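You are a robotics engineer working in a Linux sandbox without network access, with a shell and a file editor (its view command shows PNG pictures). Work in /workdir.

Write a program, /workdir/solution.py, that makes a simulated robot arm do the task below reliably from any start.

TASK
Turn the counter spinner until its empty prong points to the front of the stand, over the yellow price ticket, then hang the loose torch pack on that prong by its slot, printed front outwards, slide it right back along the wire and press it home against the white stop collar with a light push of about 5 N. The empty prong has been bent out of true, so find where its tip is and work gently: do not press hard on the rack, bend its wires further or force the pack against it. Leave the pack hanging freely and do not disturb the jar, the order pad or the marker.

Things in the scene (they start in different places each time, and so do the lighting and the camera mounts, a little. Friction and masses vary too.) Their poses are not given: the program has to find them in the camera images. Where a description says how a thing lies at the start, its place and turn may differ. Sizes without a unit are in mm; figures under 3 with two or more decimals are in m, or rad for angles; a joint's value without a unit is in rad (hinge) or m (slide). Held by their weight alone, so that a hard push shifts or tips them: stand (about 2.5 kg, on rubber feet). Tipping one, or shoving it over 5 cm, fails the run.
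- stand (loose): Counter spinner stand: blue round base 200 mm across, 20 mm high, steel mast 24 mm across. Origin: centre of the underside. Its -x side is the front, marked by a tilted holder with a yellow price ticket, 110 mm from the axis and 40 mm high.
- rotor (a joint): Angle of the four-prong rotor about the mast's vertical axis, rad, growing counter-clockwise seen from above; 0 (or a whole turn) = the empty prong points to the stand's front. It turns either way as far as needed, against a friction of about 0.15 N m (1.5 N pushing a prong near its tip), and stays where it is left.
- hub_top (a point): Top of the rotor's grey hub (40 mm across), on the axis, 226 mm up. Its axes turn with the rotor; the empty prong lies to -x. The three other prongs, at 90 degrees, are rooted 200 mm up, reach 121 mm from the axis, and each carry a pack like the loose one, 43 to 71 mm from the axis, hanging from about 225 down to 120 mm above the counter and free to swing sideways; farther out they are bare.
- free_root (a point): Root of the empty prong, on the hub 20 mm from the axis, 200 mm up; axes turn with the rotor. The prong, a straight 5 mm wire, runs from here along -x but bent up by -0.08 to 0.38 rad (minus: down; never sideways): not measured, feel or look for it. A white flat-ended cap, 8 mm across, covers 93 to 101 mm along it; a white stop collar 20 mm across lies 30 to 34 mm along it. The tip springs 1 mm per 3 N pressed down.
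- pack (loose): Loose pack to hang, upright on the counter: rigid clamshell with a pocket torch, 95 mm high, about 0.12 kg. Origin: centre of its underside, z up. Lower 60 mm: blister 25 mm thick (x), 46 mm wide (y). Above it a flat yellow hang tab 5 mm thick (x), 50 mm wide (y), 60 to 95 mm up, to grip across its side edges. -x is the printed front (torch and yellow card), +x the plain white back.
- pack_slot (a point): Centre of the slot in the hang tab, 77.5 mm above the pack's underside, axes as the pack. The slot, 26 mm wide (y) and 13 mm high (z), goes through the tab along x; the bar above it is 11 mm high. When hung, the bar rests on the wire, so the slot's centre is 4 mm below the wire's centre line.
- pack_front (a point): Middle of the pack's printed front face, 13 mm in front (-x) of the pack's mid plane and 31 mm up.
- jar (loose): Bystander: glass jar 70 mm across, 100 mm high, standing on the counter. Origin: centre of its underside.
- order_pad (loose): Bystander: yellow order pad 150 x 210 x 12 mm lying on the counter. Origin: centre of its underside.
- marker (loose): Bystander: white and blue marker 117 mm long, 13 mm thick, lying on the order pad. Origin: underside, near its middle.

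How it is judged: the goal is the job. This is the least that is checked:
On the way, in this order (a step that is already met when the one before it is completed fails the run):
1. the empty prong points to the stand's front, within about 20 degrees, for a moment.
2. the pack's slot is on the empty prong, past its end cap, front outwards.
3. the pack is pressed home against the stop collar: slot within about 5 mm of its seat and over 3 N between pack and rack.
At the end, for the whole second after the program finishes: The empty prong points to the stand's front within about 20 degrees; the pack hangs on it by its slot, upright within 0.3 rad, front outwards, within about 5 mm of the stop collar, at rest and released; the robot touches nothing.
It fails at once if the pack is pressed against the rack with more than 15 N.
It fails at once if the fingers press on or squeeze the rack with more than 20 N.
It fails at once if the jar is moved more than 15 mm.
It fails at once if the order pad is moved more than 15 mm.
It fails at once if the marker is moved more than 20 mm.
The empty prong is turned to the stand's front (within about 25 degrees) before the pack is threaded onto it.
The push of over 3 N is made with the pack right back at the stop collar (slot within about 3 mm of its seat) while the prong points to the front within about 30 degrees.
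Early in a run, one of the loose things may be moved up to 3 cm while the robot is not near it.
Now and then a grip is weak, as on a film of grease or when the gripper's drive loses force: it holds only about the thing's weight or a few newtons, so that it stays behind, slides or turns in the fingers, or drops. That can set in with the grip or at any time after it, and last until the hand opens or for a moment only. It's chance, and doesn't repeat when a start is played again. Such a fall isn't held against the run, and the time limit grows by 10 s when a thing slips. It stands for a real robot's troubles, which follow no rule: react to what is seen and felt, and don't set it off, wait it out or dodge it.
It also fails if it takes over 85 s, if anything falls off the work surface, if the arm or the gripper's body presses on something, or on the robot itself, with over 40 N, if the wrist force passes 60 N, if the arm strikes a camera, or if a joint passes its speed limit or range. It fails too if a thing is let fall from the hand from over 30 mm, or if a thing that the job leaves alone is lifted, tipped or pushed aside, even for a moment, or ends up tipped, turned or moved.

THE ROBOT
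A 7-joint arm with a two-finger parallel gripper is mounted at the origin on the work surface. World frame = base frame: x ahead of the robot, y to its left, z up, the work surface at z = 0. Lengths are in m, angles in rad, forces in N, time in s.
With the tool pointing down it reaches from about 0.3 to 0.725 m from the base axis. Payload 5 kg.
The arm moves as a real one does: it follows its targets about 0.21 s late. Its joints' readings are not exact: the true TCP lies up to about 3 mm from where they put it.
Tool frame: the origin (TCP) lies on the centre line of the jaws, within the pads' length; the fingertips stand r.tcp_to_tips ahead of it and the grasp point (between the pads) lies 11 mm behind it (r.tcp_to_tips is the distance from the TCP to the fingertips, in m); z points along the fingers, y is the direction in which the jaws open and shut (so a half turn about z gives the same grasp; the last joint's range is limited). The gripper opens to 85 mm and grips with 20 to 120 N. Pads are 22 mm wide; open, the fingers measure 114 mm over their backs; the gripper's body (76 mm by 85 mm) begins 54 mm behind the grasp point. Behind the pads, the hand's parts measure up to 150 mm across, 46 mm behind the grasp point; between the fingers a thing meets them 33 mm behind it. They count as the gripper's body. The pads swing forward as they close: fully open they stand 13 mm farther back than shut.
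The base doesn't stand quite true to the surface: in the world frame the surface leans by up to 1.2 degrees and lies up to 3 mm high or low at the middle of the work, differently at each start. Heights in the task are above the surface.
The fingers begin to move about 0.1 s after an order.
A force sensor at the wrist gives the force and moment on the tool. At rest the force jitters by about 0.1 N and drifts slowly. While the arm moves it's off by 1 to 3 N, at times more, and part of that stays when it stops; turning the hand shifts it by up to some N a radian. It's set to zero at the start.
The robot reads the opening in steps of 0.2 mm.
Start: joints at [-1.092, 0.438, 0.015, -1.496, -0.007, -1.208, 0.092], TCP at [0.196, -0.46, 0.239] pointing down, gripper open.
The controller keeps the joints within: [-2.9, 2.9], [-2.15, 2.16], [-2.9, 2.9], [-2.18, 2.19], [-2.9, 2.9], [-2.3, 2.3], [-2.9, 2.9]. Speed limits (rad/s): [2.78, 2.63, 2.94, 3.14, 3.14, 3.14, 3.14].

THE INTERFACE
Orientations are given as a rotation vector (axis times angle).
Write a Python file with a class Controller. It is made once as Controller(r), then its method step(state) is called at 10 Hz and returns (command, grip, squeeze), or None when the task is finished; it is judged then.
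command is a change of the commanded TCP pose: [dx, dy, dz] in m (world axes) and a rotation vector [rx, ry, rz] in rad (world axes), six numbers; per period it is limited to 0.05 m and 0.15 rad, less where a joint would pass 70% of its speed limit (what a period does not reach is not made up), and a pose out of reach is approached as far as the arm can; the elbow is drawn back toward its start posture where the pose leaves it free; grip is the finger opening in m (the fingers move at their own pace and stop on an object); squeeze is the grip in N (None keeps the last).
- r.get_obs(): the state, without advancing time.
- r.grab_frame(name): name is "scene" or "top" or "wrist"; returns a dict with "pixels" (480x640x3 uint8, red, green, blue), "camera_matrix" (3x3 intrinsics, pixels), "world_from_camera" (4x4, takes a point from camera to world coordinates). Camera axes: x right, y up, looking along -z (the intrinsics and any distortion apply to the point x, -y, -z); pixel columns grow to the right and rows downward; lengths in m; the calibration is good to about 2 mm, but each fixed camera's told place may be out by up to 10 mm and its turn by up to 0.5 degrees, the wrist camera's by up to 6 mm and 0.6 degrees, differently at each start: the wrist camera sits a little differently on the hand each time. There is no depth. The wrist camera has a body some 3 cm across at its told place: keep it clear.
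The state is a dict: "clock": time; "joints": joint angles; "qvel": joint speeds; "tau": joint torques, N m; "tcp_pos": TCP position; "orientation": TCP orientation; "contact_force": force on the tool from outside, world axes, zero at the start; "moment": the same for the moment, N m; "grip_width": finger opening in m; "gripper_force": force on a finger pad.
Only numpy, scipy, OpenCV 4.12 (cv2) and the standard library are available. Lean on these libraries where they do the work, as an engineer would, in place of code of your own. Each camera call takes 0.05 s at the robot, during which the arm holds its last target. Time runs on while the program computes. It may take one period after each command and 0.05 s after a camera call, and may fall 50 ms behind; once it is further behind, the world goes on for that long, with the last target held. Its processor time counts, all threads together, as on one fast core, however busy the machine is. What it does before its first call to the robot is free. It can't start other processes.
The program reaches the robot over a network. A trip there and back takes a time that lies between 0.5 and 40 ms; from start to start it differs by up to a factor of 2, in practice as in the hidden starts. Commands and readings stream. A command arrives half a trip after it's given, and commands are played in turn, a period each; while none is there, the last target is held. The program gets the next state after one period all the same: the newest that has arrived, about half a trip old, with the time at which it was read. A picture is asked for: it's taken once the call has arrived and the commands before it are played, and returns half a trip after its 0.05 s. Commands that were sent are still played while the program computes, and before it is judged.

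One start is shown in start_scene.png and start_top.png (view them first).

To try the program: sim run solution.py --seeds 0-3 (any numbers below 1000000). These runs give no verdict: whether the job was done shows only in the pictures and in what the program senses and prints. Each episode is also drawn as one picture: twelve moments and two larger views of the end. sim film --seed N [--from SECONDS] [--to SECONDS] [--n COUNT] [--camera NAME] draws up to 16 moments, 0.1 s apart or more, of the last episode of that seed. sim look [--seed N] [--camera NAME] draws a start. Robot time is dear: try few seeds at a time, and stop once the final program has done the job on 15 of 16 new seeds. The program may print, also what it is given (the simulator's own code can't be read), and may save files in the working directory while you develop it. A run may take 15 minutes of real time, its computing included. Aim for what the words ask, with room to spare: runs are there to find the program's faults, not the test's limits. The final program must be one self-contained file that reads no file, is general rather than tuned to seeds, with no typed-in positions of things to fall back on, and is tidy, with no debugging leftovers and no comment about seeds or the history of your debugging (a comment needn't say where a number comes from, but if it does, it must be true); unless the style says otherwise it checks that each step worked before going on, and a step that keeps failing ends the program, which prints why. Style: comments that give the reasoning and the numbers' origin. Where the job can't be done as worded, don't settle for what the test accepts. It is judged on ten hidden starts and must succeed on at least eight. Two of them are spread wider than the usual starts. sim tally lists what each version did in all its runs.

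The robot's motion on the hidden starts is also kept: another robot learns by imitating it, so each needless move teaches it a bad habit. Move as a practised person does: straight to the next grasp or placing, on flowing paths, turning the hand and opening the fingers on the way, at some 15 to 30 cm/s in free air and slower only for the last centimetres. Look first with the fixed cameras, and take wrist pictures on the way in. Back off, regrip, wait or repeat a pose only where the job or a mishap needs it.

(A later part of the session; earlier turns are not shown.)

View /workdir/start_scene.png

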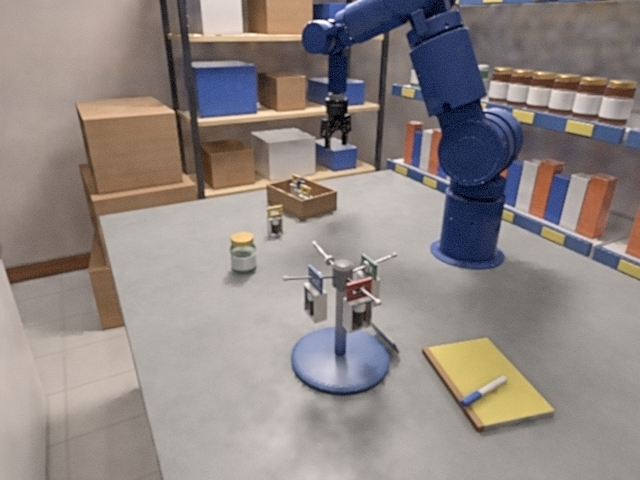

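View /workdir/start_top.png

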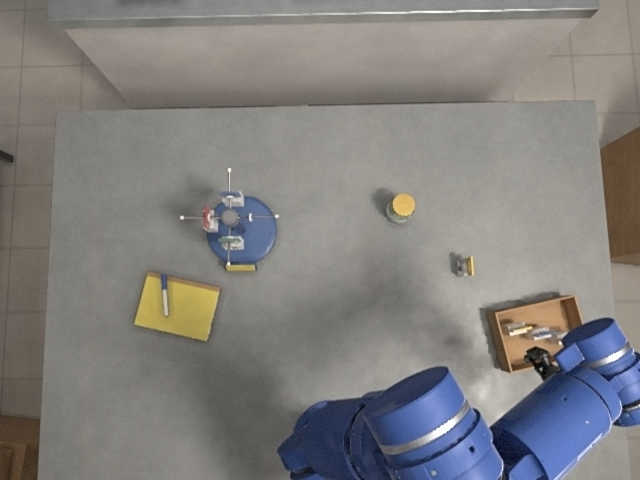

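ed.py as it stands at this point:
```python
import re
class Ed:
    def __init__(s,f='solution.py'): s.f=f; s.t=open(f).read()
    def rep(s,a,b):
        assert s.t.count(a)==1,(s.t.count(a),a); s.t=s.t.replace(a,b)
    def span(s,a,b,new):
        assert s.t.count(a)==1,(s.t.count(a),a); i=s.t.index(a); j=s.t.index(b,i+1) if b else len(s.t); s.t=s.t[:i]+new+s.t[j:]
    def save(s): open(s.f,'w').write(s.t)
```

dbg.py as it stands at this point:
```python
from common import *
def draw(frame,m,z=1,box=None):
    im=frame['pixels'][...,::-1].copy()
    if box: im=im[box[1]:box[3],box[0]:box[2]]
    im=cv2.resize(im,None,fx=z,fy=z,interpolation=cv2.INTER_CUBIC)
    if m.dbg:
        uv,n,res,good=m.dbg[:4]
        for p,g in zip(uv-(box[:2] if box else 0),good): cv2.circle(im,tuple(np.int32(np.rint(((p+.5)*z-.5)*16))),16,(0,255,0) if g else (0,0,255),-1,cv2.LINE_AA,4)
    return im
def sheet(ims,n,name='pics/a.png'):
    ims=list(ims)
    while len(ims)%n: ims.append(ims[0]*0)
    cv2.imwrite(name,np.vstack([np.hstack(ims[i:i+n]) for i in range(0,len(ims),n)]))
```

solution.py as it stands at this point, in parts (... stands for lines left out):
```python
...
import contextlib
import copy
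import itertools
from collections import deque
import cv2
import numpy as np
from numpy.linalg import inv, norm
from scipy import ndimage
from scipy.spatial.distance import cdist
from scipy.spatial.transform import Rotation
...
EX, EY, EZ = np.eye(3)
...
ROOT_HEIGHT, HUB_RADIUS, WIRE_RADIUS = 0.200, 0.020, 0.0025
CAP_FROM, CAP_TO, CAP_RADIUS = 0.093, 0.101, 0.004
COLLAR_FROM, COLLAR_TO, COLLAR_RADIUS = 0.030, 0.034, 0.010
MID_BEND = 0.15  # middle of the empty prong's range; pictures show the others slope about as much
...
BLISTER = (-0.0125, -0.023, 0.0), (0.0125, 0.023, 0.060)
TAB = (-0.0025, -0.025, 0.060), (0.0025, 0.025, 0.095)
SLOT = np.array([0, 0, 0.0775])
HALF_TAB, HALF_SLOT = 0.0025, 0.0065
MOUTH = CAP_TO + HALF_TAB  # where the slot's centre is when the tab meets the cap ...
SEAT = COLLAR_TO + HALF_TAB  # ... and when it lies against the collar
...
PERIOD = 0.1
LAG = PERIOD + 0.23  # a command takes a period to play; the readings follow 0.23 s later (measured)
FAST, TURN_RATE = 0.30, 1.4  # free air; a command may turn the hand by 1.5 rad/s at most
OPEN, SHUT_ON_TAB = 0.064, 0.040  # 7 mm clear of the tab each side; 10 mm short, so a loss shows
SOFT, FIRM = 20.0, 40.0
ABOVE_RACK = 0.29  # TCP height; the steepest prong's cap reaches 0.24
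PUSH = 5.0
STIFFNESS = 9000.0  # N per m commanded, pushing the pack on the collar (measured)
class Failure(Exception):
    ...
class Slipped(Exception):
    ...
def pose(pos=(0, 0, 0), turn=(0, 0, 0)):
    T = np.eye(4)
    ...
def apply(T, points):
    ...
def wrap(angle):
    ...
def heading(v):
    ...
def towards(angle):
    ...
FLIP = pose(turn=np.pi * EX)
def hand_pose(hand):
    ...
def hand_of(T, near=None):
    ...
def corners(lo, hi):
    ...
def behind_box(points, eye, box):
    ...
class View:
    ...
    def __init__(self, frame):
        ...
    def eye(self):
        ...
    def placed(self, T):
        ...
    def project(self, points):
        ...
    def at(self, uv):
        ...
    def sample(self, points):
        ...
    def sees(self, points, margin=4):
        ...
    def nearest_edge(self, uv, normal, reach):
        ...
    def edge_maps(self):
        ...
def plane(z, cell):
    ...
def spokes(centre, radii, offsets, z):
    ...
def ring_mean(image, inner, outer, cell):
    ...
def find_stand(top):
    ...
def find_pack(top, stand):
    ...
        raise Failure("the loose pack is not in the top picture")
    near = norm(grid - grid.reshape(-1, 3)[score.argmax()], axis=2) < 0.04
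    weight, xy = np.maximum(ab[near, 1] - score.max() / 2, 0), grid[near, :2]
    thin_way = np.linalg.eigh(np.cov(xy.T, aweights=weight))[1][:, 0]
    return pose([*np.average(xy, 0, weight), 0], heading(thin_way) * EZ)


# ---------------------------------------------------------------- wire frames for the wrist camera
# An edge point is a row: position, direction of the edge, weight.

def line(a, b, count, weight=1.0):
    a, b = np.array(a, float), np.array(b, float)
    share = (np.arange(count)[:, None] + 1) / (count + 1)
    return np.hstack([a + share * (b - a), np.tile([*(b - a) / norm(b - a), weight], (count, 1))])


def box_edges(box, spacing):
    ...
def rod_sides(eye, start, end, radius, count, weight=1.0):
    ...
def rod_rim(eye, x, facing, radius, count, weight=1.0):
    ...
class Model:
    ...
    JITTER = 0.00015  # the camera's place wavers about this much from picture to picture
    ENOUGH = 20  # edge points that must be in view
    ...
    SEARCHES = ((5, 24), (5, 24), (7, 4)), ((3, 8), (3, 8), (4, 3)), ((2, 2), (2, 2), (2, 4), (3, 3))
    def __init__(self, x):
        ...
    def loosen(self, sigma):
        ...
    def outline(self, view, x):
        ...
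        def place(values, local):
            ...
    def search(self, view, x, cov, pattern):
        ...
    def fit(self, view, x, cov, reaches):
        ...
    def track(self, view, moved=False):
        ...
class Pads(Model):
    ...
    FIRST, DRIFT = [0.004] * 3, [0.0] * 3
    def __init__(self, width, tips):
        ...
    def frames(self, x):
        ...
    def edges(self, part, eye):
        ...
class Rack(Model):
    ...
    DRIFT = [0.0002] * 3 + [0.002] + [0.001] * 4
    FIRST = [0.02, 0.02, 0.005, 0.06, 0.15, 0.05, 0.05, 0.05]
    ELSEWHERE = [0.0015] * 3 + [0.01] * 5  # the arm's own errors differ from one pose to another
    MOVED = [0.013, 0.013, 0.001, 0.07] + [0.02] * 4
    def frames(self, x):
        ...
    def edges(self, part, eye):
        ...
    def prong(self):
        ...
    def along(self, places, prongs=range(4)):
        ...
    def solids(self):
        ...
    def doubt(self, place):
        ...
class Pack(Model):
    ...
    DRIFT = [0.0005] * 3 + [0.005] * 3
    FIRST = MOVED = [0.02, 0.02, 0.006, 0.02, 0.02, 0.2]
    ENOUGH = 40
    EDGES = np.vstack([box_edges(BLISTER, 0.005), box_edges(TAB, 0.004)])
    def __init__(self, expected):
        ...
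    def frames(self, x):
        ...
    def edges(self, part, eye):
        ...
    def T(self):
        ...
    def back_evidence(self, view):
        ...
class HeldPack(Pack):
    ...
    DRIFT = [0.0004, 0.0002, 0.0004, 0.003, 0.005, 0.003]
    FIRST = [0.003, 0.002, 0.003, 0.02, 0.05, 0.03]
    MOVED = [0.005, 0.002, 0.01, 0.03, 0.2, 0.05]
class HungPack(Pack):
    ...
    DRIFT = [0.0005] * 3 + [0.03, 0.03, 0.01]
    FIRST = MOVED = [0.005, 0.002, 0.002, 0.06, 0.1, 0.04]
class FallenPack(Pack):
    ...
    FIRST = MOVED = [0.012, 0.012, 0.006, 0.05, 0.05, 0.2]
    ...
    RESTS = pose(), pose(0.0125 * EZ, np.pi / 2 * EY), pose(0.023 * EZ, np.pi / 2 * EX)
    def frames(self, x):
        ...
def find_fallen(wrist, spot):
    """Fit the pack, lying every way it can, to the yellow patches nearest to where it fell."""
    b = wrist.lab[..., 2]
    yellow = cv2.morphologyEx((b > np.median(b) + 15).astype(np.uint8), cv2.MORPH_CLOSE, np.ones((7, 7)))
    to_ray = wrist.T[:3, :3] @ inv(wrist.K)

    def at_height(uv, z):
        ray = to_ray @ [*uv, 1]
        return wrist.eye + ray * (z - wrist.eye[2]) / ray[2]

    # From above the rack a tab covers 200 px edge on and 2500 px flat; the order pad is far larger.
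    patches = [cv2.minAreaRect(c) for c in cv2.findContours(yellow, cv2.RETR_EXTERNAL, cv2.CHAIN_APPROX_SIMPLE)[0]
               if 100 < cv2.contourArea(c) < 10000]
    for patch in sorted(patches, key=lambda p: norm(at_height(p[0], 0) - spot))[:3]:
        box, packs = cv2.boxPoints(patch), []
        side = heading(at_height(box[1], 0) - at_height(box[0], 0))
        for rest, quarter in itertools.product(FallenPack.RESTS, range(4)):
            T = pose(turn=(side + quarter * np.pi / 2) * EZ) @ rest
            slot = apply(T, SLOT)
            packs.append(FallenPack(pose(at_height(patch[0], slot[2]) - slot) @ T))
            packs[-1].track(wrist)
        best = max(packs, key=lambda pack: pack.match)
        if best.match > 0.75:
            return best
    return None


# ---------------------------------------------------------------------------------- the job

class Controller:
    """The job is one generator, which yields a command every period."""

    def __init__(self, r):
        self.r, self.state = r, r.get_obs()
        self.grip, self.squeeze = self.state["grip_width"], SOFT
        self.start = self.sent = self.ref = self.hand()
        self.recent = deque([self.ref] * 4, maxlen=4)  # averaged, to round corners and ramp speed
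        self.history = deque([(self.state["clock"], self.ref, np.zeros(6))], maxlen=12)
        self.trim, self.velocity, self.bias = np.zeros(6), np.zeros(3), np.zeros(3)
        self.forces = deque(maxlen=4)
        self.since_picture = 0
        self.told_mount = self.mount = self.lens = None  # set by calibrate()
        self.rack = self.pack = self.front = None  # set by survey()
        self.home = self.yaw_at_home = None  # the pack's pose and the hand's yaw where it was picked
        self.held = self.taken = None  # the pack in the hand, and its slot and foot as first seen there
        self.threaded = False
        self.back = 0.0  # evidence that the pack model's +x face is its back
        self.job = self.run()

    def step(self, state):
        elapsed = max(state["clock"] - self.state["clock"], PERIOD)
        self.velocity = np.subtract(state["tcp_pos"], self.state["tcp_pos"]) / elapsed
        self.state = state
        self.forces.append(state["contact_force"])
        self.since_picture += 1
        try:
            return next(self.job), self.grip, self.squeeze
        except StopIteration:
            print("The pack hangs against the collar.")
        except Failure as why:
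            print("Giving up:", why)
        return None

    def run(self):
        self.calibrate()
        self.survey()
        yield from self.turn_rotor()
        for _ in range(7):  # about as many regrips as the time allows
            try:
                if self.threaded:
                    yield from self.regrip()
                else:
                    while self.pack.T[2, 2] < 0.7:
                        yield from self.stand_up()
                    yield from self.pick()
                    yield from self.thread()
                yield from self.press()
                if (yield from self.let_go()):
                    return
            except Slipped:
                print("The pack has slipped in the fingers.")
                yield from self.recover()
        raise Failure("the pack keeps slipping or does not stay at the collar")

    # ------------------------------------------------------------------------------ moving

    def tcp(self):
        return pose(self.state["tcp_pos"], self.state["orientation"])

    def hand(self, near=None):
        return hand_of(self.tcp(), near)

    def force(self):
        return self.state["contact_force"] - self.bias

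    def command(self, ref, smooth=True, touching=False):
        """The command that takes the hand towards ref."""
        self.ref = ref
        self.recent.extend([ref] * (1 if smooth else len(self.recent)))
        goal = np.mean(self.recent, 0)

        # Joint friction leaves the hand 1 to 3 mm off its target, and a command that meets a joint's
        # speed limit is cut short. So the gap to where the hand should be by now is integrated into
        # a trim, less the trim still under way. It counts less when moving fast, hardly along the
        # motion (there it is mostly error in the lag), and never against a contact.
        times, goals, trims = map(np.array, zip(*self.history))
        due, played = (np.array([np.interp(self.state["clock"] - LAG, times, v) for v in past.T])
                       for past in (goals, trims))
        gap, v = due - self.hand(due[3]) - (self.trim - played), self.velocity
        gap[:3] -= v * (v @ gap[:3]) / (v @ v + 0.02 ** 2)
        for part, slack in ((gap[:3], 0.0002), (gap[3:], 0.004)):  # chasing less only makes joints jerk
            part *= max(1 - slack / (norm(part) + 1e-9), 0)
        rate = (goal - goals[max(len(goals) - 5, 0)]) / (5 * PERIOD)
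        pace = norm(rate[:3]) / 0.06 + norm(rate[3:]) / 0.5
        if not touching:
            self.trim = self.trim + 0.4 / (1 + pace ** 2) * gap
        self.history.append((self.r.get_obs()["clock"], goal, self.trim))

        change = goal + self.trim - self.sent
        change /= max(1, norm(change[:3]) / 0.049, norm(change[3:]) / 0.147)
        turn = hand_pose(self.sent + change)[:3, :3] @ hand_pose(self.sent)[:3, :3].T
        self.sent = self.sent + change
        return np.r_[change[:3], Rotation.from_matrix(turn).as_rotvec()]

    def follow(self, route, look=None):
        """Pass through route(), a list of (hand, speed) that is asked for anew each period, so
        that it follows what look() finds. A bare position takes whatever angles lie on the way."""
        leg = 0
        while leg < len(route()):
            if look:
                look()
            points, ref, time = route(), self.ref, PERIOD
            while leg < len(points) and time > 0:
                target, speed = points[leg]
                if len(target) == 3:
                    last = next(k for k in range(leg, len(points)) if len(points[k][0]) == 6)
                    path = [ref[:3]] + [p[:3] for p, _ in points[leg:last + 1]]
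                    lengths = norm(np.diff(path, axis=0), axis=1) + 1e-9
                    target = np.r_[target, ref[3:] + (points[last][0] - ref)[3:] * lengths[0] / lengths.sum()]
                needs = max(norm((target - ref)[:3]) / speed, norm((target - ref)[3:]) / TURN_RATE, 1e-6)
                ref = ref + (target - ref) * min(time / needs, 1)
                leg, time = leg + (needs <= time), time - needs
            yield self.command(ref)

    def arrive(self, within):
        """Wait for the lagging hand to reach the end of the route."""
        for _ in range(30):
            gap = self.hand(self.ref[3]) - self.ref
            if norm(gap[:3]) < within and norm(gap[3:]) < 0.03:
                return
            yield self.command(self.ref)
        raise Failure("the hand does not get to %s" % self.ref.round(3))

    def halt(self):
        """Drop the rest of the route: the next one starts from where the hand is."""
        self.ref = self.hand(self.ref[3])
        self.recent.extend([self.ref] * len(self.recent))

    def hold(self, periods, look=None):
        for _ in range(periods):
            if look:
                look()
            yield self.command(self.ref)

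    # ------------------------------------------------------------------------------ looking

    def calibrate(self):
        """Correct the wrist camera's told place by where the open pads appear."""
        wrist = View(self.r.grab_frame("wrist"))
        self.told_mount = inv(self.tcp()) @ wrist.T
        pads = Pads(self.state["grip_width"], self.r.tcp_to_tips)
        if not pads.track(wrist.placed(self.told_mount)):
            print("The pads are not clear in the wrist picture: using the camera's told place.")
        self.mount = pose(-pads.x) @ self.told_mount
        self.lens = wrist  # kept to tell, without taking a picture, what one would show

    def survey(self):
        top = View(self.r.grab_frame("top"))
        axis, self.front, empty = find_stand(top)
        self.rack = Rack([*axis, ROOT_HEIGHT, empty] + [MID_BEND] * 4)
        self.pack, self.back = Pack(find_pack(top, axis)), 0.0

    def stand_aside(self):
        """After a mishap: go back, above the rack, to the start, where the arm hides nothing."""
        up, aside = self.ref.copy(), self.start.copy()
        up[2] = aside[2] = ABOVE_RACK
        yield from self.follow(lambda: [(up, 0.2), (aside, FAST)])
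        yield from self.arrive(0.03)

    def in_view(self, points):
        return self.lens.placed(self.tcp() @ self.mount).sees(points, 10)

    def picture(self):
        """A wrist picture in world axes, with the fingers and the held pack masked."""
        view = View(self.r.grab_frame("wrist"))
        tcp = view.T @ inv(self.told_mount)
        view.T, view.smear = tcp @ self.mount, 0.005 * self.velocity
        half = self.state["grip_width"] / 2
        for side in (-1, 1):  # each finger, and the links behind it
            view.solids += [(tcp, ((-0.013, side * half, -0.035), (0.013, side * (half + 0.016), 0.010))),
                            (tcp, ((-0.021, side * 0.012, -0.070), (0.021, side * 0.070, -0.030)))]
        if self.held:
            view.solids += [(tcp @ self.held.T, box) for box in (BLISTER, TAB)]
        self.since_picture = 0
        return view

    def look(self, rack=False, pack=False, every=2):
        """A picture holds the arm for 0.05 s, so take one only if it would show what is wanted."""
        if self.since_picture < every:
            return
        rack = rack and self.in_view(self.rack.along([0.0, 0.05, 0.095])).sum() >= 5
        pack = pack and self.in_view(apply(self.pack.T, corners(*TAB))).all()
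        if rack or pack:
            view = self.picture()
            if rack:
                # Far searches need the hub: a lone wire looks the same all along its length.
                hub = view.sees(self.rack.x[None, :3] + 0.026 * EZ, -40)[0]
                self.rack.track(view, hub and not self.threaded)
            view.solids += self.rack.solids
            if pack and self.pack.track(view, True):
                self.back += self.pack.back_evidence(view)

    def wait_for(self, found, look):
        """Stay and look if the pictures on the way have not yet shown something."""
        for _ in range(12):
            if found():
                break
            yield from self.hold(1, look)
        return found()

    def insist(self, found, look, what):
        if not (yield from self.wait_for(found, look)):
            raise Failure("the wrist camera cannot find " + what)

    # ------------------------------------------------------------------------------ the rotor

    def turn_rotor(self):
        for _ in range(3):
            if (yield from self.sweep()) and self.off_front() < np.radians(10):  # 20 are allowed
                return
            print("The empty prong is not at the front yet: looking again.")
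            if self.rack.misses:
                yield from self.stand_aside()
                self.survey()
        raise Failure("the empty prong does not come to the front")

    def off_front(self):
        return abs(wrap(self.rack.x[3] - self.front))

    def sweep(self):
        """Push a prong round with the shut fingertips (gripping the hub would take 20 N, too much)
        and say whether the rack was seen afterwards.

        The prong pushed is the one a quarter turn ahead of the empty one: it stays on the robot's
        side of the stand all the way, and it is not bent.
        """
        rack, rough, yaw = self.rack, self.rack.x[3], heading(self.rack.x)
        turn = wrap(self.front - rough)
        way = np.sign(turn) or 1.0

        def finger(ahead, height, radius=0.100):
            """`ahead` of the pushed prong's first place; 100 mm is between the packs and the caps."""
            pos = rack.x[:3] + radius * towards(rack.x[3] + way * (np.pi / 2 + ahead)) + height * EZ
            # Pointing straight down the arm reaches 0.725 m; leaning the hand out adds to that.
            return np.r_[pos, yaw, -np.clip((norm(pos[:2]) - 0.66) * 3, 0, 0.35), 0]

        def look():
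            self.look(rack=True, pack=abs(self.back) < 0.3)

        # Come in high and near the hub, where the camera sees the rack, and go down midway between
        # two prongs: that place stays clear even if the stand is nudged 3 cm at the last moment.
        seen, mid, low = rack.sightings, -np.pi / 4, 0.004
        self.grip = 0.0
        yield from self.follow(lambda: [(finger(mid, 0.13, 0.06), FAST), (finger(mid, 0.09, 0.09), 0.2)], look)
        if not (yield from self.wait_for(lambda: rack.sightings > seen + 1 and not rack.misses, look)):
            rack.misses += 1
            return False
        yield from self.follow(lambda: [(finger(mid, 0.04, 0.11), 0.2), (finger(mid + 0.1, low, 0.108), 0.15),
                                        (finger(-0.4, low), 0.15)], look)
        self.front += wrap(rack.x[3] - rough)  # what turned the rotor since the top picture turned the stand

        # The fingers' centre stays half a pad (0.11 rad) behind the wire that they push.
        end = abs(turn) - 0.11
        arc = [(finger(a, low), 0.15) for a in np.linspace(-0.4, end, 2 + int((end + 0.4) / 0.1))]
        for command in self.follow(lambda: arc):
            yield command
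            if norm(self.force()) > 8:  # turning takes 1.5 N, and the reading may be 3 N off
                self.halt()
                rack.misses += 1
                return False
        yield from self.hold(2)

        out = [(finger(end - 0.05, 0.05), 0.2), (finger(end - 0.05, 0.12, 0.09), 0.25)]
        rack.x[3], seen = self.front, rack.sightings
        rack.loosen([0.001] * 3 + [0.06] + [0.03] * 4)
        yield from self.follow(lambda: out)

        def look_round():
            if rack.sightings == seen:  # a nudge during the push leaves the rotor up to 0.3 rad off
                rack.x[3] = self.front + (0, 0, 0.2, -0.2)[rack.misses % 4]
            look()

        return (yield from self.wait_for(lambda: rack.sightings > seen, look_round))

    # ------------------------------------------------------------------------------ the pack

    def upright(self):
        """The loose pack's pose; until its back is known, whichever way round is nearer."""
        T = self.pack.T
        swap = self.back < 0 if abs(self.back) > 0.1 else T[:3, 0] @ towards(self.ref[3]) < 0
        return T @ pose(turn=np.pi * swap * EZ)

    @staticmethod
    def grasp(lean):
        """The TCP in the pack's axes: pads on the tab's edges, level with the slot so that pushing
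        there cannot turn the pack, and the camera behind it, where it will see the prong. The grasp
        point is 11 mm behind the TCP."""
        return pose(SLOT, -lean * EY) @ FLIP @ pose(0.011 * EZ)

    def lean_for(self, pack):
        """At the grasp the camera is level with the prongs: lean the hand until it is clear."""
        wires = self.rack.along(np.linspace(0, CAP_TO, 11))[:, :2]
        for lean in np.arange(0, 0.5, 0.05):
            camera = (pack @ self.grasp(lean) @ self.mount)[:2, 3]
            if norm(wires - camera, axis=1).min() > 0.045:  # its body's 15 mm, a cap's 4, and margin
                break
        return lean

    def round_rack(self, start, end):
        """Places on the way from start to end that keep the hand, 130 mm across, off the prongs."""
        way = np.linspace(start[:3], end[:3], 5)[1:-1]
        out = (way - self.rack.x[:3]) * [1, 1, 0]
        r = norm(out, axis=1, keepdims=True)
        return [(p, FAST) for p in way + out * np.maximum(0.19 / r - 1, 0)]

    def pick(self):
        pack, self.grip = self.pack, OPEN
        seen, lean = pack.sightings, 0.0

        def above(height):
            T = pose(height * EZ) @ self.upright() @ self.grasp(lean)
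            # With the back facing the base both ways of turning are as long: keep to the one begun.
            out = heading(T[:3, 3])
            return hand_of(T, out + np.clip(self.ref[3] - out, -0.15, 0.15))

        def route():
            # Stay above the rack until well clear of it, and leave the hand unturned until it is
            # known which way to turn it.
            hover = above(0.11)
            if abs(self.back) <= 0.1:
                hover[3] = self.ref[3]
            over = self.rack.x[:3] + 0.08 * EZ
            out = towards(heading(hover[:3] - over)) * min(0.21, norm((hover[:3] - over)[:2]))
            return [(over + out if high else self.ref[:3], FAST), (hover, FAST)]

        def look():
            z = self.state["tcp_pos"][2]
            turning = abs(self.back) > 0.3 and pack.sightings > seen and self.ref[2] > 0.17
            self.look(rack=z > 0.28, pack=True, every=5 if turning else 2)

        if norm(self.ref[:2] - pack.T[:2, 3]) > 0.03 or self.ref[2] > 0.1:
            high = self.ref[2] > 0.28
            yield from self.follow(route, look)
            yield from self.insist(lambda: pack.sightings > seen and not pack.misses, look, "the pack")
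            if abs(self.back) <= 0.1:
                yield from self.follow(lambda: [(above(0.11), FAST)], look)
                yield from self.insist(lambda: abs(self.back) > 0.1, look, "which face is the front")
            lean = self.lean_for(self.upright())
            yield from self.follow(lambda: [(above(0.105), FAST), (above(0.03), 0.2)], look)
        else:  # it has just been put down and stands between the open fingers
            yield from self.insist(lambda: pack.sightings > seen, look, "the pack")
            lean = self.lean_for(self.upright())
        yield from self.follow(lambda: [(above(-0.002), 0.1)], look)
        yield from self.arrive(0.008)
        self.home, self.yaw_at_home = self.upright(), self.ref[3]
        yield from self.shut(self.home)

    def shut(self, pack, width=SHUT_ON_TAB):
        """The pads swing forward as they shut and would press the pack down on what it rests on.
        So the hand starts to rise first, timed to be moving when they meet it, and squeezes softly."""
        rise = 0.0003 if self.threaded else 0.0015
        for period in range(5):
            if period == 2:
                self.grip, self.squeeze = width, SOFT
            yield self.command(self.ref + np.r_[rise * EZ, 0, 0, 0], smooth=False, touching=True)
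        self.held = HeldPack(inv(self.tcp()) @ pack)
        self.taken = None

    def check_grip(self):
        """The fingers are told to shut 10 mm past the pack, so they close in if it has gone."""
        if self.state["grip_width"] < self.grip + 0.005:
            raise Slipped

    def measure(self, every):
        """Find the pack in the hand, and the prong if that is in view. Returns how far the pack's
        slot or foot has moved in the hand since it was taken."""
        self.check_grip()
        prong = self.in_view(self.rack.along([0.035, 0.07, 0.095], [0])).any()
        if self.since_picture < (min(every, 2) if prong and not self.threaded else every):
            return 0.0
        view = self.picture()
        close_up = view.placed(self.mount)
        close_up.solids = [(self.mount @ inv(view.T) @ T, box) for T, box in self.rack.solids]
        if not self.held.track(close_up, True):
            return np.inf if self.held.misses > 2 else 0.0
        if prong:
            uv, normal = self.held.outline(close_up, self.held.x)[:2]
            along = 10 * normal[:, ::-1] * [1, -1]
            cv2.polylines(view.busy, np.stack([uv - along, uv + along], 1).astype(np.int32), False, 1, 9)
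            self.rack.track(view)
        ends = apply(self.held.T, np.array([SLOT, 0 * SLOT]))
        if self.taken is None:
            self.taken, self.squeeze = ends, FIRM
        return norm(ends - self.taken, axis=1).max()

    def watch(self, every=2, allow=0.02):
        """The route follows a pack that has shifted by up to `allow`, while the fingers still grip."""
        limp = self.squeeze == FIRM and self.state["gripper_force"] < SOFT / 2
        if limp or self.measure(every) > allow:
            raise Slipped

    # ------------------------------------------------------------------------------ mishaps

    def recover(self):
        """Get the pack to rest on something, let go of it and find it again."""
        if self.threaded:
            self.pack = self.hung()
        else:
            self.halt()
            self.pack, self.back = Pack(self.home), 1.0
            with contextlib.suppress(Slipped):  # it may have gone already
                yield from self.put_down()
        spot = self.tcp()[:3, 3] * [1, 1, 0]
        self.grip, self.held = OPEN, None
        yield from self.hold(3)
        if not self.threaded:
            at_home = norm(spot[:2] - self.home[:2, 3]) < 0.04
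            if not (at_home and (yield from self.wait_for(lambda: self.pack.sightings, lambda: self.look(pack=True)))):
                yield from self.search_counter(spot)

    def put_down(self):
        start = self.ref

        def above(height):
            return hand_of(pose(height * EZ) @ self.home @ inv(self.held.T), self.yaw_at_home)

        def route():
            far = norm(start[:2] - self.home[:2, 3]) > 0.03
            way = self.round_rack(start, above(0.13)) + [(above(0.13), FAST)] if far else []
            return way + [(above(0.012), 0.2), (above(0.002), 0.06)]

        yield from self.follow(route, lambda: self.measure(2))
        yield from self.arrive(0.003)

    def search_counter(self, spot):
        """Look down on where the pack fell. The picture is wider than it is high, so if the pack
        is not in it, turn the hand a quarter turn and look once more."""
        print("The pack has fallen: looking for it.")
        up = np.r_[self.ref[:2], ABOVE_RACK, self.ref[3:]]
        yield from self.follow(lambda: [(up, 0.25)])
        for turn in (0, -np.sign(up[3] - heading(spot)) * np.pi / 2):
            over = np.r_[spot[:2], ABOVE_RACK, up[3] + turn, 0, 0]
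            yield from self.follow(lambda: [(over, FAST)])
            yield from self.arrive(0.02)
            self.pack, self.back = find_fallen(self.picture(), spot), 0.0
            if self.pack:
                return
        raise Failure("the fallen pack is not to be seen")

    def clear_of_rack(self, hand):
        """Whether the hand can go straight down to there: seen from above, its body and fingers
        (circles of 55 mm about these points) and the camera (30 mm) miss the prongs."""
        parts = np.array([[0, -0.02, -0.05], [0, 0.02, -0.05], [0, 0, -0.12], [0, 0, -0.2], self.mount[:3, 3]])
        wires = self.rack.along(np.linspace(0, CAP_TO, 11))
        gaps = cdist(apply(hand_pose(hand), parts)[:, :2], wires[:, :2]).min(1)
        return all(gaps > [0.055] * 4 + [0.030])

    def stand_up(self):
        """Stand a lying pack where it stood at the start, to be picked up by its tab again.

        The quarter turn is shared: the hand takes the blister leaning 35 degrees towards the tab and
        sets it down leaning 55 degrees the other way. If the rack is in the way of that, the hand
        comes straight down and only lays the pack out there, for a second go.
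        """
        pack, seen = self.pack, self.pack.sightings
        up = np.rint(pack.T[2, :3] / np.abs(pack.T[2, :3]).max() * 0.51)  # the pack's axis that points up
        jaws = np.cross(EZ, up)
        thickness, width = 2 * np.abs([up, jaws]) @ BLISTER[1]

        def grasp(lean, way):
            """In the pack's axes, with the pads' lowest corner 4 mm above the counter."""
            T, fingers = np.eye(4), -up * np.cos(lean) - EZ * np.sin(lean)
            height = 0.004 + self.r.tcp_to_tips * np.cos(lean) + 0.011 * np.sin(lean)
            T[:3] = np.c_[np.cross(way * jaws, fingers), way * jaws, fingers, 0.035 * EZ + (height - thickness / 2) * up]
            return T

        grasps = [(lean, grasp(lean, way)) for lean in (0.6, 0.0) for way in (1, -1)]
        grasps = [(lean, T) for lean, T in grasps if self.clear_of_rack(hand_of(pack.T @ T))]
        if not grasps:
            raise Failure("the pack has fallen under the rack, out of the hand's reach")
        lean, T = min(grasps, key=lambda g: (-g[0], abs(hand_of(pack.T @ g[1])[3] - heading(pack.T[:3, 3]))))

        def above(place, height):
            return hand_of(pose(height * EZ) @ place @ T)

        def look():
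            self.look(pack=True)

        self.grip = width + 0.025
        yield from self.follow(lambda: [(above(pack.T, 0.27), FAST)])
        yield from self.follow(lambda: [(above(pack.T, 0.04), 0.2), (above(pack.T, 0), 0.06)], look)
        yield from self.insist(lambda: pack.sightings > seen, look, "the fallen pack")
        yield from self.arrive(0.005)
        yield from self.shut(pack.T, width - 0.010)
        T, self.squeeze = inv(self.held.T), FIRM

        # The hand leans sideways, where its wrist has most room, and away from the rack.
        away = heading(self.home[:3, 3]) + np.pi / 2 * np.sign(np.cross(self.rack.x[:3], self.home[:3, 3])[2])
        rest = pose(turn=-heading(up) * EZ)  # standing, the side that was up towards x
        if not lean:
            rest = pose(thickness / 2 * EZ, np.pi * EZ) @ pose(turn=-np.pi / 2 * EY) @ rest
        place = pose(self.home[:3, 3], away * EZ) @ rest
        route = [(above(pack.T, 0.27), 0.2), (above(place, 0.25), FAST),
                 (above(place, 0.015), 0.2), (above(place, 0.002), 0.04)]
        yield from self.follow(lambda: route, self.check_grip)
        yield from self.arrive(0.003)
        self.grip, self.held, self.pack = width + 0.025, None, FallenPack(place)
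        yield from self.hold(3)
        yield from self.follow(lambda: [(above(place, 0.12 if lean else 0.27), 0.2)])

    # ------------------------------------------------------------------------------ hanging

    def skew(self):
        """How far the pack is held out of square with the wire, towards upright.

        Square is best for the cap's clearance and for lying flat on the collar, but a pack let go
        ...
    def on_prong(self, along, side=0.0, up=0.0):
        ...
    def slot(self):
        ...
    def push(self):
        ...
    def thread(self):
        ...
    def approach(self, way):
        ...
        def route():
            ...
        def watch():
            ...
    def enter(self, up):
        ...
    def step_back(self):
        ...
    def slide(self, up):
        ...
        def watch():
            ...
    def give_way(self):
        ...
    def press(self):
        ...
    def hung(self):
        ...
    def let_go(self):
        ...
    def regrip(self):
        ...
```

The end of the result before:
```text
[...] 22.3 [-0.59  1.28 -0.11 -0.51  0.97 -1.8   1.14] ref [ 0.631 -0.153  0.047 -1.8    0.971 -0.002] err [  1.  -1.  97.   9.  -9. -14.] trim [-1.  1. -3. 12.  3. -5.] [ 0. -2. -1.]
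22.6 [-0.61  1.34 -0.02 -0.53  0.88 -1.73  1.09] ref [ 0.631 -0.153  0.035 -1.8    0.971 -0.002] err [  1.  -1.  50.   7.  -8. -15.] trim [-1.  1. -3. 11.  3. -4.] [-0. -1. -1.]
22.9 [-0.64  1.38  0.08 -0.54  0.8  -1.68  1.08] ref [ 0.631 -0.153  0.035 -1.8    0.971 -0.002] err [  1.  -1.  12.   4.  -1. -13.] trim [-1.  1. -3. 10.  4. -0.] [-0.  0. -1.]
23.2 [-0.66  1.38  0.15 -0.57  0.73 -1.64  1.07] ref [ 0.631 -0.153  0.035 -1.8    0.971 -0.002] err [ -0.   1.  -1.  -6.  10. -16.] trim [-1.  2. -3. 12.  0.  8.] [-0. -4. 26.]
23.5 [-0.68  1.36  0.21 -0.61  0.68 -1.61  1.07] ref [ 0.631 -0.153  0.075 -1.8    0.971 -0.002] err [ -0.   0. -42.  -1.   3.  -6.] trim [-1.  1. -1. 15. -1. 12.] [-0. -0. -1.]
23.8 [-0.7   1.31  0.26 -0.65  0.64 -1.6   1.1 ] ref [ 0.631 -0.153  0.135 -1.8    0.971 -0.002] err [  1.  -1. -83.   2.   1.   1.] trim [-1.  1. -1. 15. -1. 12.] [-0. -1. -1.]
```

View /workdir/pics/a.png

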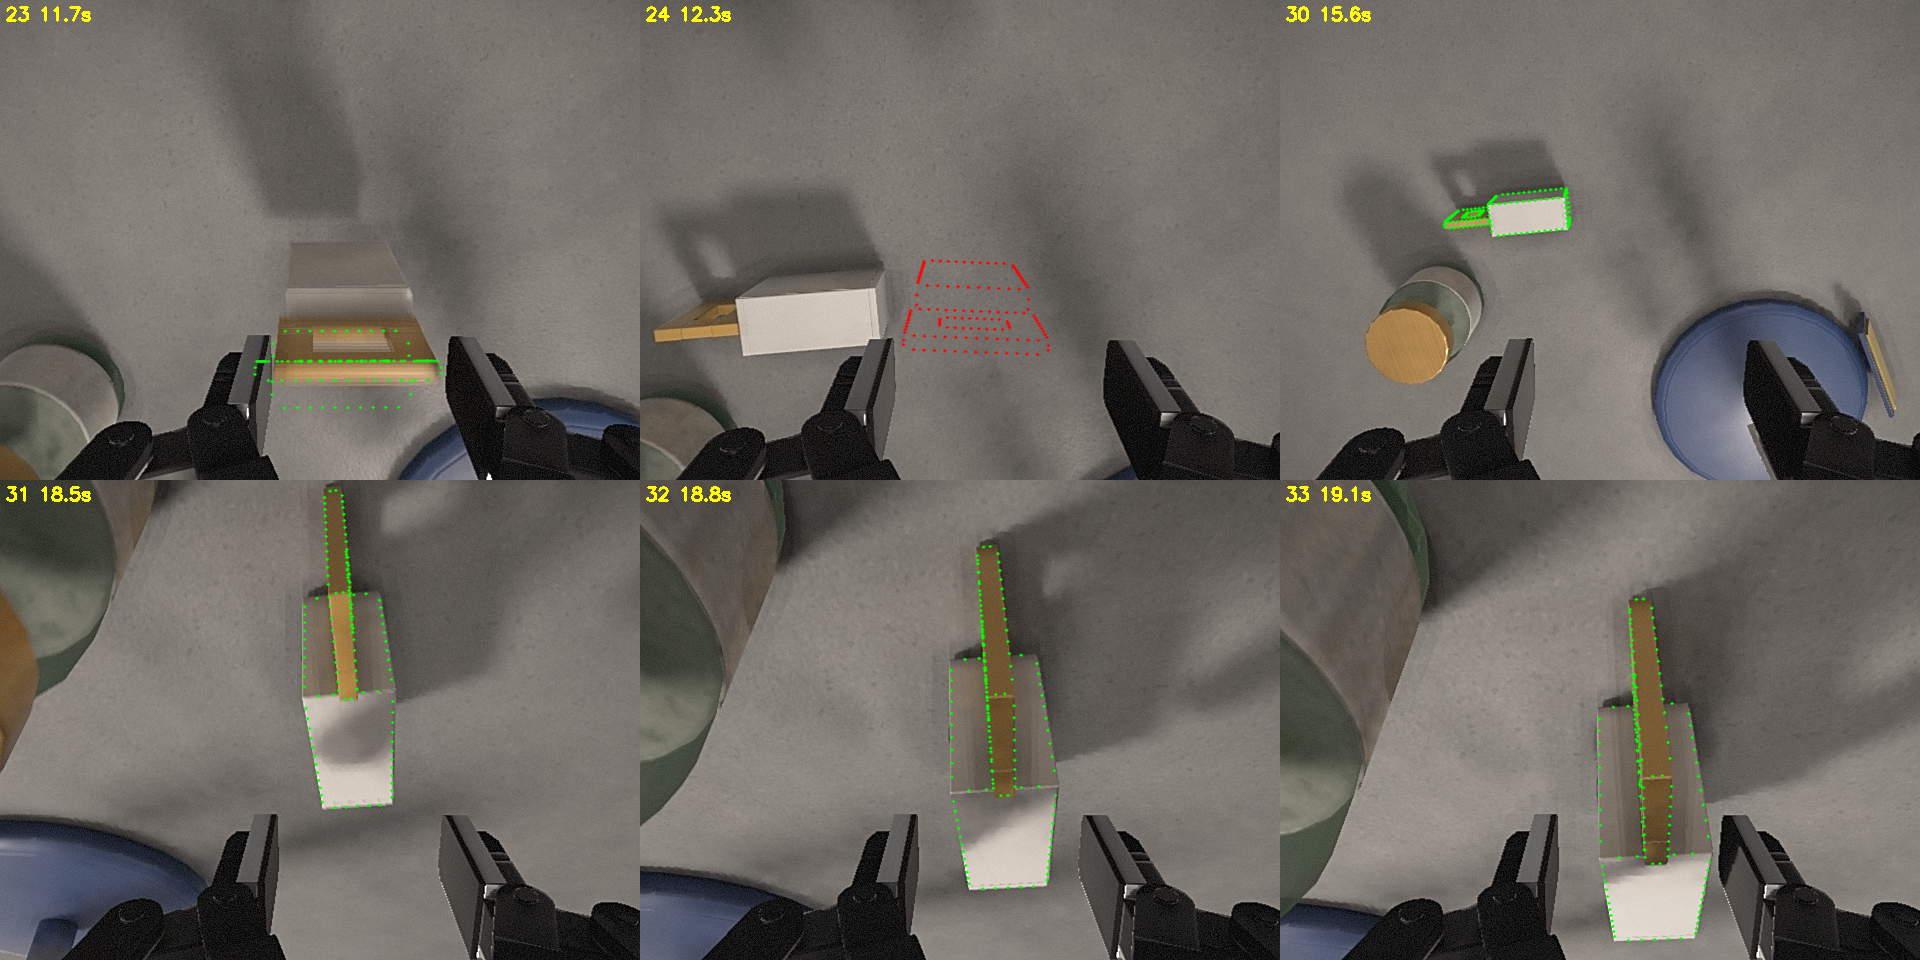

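```bash
cd /workdir && export OPENBLAS_NUM_THREADS=1 && cat > p8.py <<'E'
from ed import Ed
e=Ed()
e.rep("turn = hand_pose(self.sent + change)[:3, :3] @ hand_pose(self.sent)[:3, :3].T","turn = hand_pose(goal)[:3, :3] @ hand_pose(goal - change)[:3, :3].T")
e.rep("def follow(self, route, look=None):","def follow(self, route, look=None, turn_rate=TURN_RATE):")
e.rep("norm((target - ref)[3:]) / TURN_RATE","norm((target - ref)[3:]) / turn_rate")
e.rep('''

# ---------------------------------------------------------------- wire frames''','''

def find_clutter(top, stand, pack):
    """Points (x, y) of the coloured things on the counter, other than the stand and the pack."""
    grid = plane(0.09, 0.01).reshape(-1, 3)  # the jar shows by its lid
    ab = top.sample(grid[:, None])[:, 0, 1:]
    others = (norm(grid[:, :2] - stand, axis=1) > 0.14) & (norm(grid[:, :2] - pack, axis=1) > 0.05)
    return grid[others & (norm(ab - np.median(ab, 0), axis=1) > 12), :2]


# ---------------------------------------------------------------- wire frames''')
e.rep("""        self.pack, self.back = Pack(find_pack(top, axis)), 0.0
""","""        self.pack, self.back = Pack(find_pack(top, axis)), 0.0
        self.clutter = find_clutter(top, axis, self.pack.T[:2, 3])
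""")
e.rep("self.rack = self.pack = self.front = None","self.rack = self.front = self.pack = self.clutter = None")
e.span("        yield from self.hold(3)\n        if not self.threaded:","    def put_down(self):",'''        yield from self.hold(2)
        if not self.threaded:
            if norm(spot[:2] - self.home[:2, 3]) < 0.04:
                yield from self.hold(3, lambda: self.look(pack=True))
            if not self.pack.sightings:
                yield from self.search_counter(spot)

''')
e.span("    def clear_of_rack(self, hand):","    # ------------------------------------------------------------------------------ hanging",'''    def room(self, tcp):
        """The least gap, seen from above, between the hand and what it could meet going down to there."""
        # Centres and radii of circles round the fingers, their links, the body, the wrist and the camera.
        parts = apply(tcp, np.array([[0, 0, 0], [0, -0.035, -0.055], [0, 0.035, -0.055], [0, 0, -0.12],
                                     [0, 0, -0.2], [0, 0, -0.28], self.mount[:3, 3]]))
        radii = np.array([0.04, 0.035, 0.035, 0.05, 0.05, 0.06, 0.025])
        wires = self.rack.along(np.linspace(0, CAP_TO, 11))[:, :2]
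        gaps = [cdist(parts[:, :2], things).min(1) - radii for things in (wires, self.clutter)]
        under = parts[:, 2] - radii
        return min(gaps[0][under < 0.25].min(), gaps[1][under < 0.11].min())  # a cap's height; the jar's

    def stand_up(self):
        """Stand a lying pack up in a free place, to be picked up by its tab again.

        The quarter turn is shared: the hand takes the blister leaning 35 degrees towards the tab and
        sets it down leaning 55 degrees the other way. The wrist has room for that only sideways and
        at mid reach; anywhere else the hand comes straight down and first lays the pack out so.
        """
        pack, seen = self.pack, self.pack.sightings
        up = max((*np.eye(3), *-np.eye(3)), key=lambda axis: axis @ pack.T[2, :3])
        jaws = np.cross(up, EZ)
        thickness, width = 2 * np.abs([up, jaws]) @ BLISTER[1]

        def grasp(lean, spin=0.0):
            """In the pack's axes: the camera towards the tab, the pads' corners 4 mm above the counter."""
            T, fingers = np.eye(4), -up * np.cos(lean) - EZ * np.sin(lean)
            height = 0.004 + self.r.tcp_to_tips * np.cos(lean) + 0.011 * np.sin(lean)
            T[:3] = np.c_[np.cross(-jaws, fingers), -jaws, fingers, 0.035 * EZ + (height - thickness / 2) * up]
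            return T @ pose(turn=spin * EZ)

        tab, pos = pack.T[:3, 2], pack.T[:3, 3]
        leaning = 0.39 < norm(pos) < 0.62 and abs(tab @ pos) < 0.6 * norm(pos) and self.room(pack.T @ grasp(0.6)) > 0.01
        held = grasp(0.6)
        if not leaning:
            held = max(grasp(0), grasp(0, np.pi), key=lambda T: (self.room(pack.T @ T) > 0, (pack.T @ T)[:3, 0] @ pos))
            if self.room(pack.T @ held) < -0.01:
                raise Failure("the pack has fallen too close to something for the hand to get at it")

        def above(place, height):
            return hand_of(pose(height * EZ) @ place @ held)

        def look():
            self.look(pack=True)

        self.grip = width + 0.025
        yield from self.follow(lambda: [(above(pack.T, 0.27), FAST), (above(pack.T, 0.025), 0.2)], look, 0.9)
        yield from self.arrive(0.01)
        yield from self.insist(lambda: pack.sightings > seen, look, "the fallen pack")
        yield from self.follow(lambda: [(above(pack.T, 0), 0.05)], look)
        yield from self.arrive(0.004)
        yield from self.shut(pack.T, width - 0.010)
        held, self.squeeze = inv(self.held.T), FIRM

        rest = pose(turn=-heading(up) * EZ)  # standing, with the side that was up towards x ...
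        if not leaning:
            rest = pose(thickness / 2 * EZ, -np.pi / 2 * EY) @ rest  # ... or lying along x
        bearings = heading(self.home[:3, 3]) + np.array([-0.15, 0, 0.15])
        places = [pose(reach * towards(a), (a + side * np.pi / 2) * EZ) @ rest
                  for reach in (0.45, 0.5, 0.55) for a in bearings for side in (-1, 1)]
        place = max(places, key=lambda T: self.room(T @ grasp(0.6)))
        route = [(above(pack.T, 0.27), 0.2), (above(place, 0.25), FAST), (above(place, 0.03), 0.2)]
        yield from self.follow(lambda: route, self.check_grip, 0.9)
        yield from self.arrive(0.005)
        yield from self.follow(lambda: [(above(place, 0.005), 0.04)], self.check_grip)
        yield from self.arrive(0.002)
        self.grip, self.held, self.pack = width + 0.025, None, FallenPack(place)
        yield from self.hold(3)
        yield from self.follow(lambda: [(above(place, 0.14), 0.2)])

''')
e.rep("        yield from self.follow(lambda: [(above(pack.T, 0.27), FAST), (above(pack.T, 0.025), 0.2)], look, 0.9)\n","        high = self.ref[2] - 0.02  # turn the hand before going down\n        yield from self.follow(lambda: [(above(pack.T, high), FAST), (above(pack.T, 0.025), 0.2)], look, 0.9)\n")
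e.rep("above(place, 0.14), 0.2)","above(place, 0.14 if leaning else 0.25), 0.2)")
e.save()
E
python3 p8.py && cat > t8.py <<'E'
from common import *
import solution as S
from dbg import sheet
ims=[]
for k in sorted(D) if isinstance(D,dict) else range(len(D)):
    f=D[k]['top'] if 'top' in D[k] else None
    v=S.View(f);a,_,_=S.find_stand(v);p=S.find_pack(v,a);c=S.find_clutter(v,a,p[:2,3])
    im=f['pixels'][...,::-1].copy()
    for u in v.project(np.c_[c,np.full(len(c),.09)]): cv2.circle(im,tuple(np.int32(u)),1,(0,0,255),-1)
    ims.append(im)
sheet([cv2.resize(i,None,fx=.75,fy=.75) for i in ims],4)
E
cat common.py | head -20; python3 t8.py
```

```text
import pickle,glob,cv2,numpy as np
from scipy.spatial.transform import Rotation as Rot
np.set_printoptions(precision=4,suppress=True,linewidth=160)
fs=sorted(glob.glob('/workdir/data/g*'),key=lambda f:int(f.split('/')[-1][1:].split('_')[0]))
D=[pickle.load(open(f,'rb')) for f in fs]
```

View /workdir/pics/a.png

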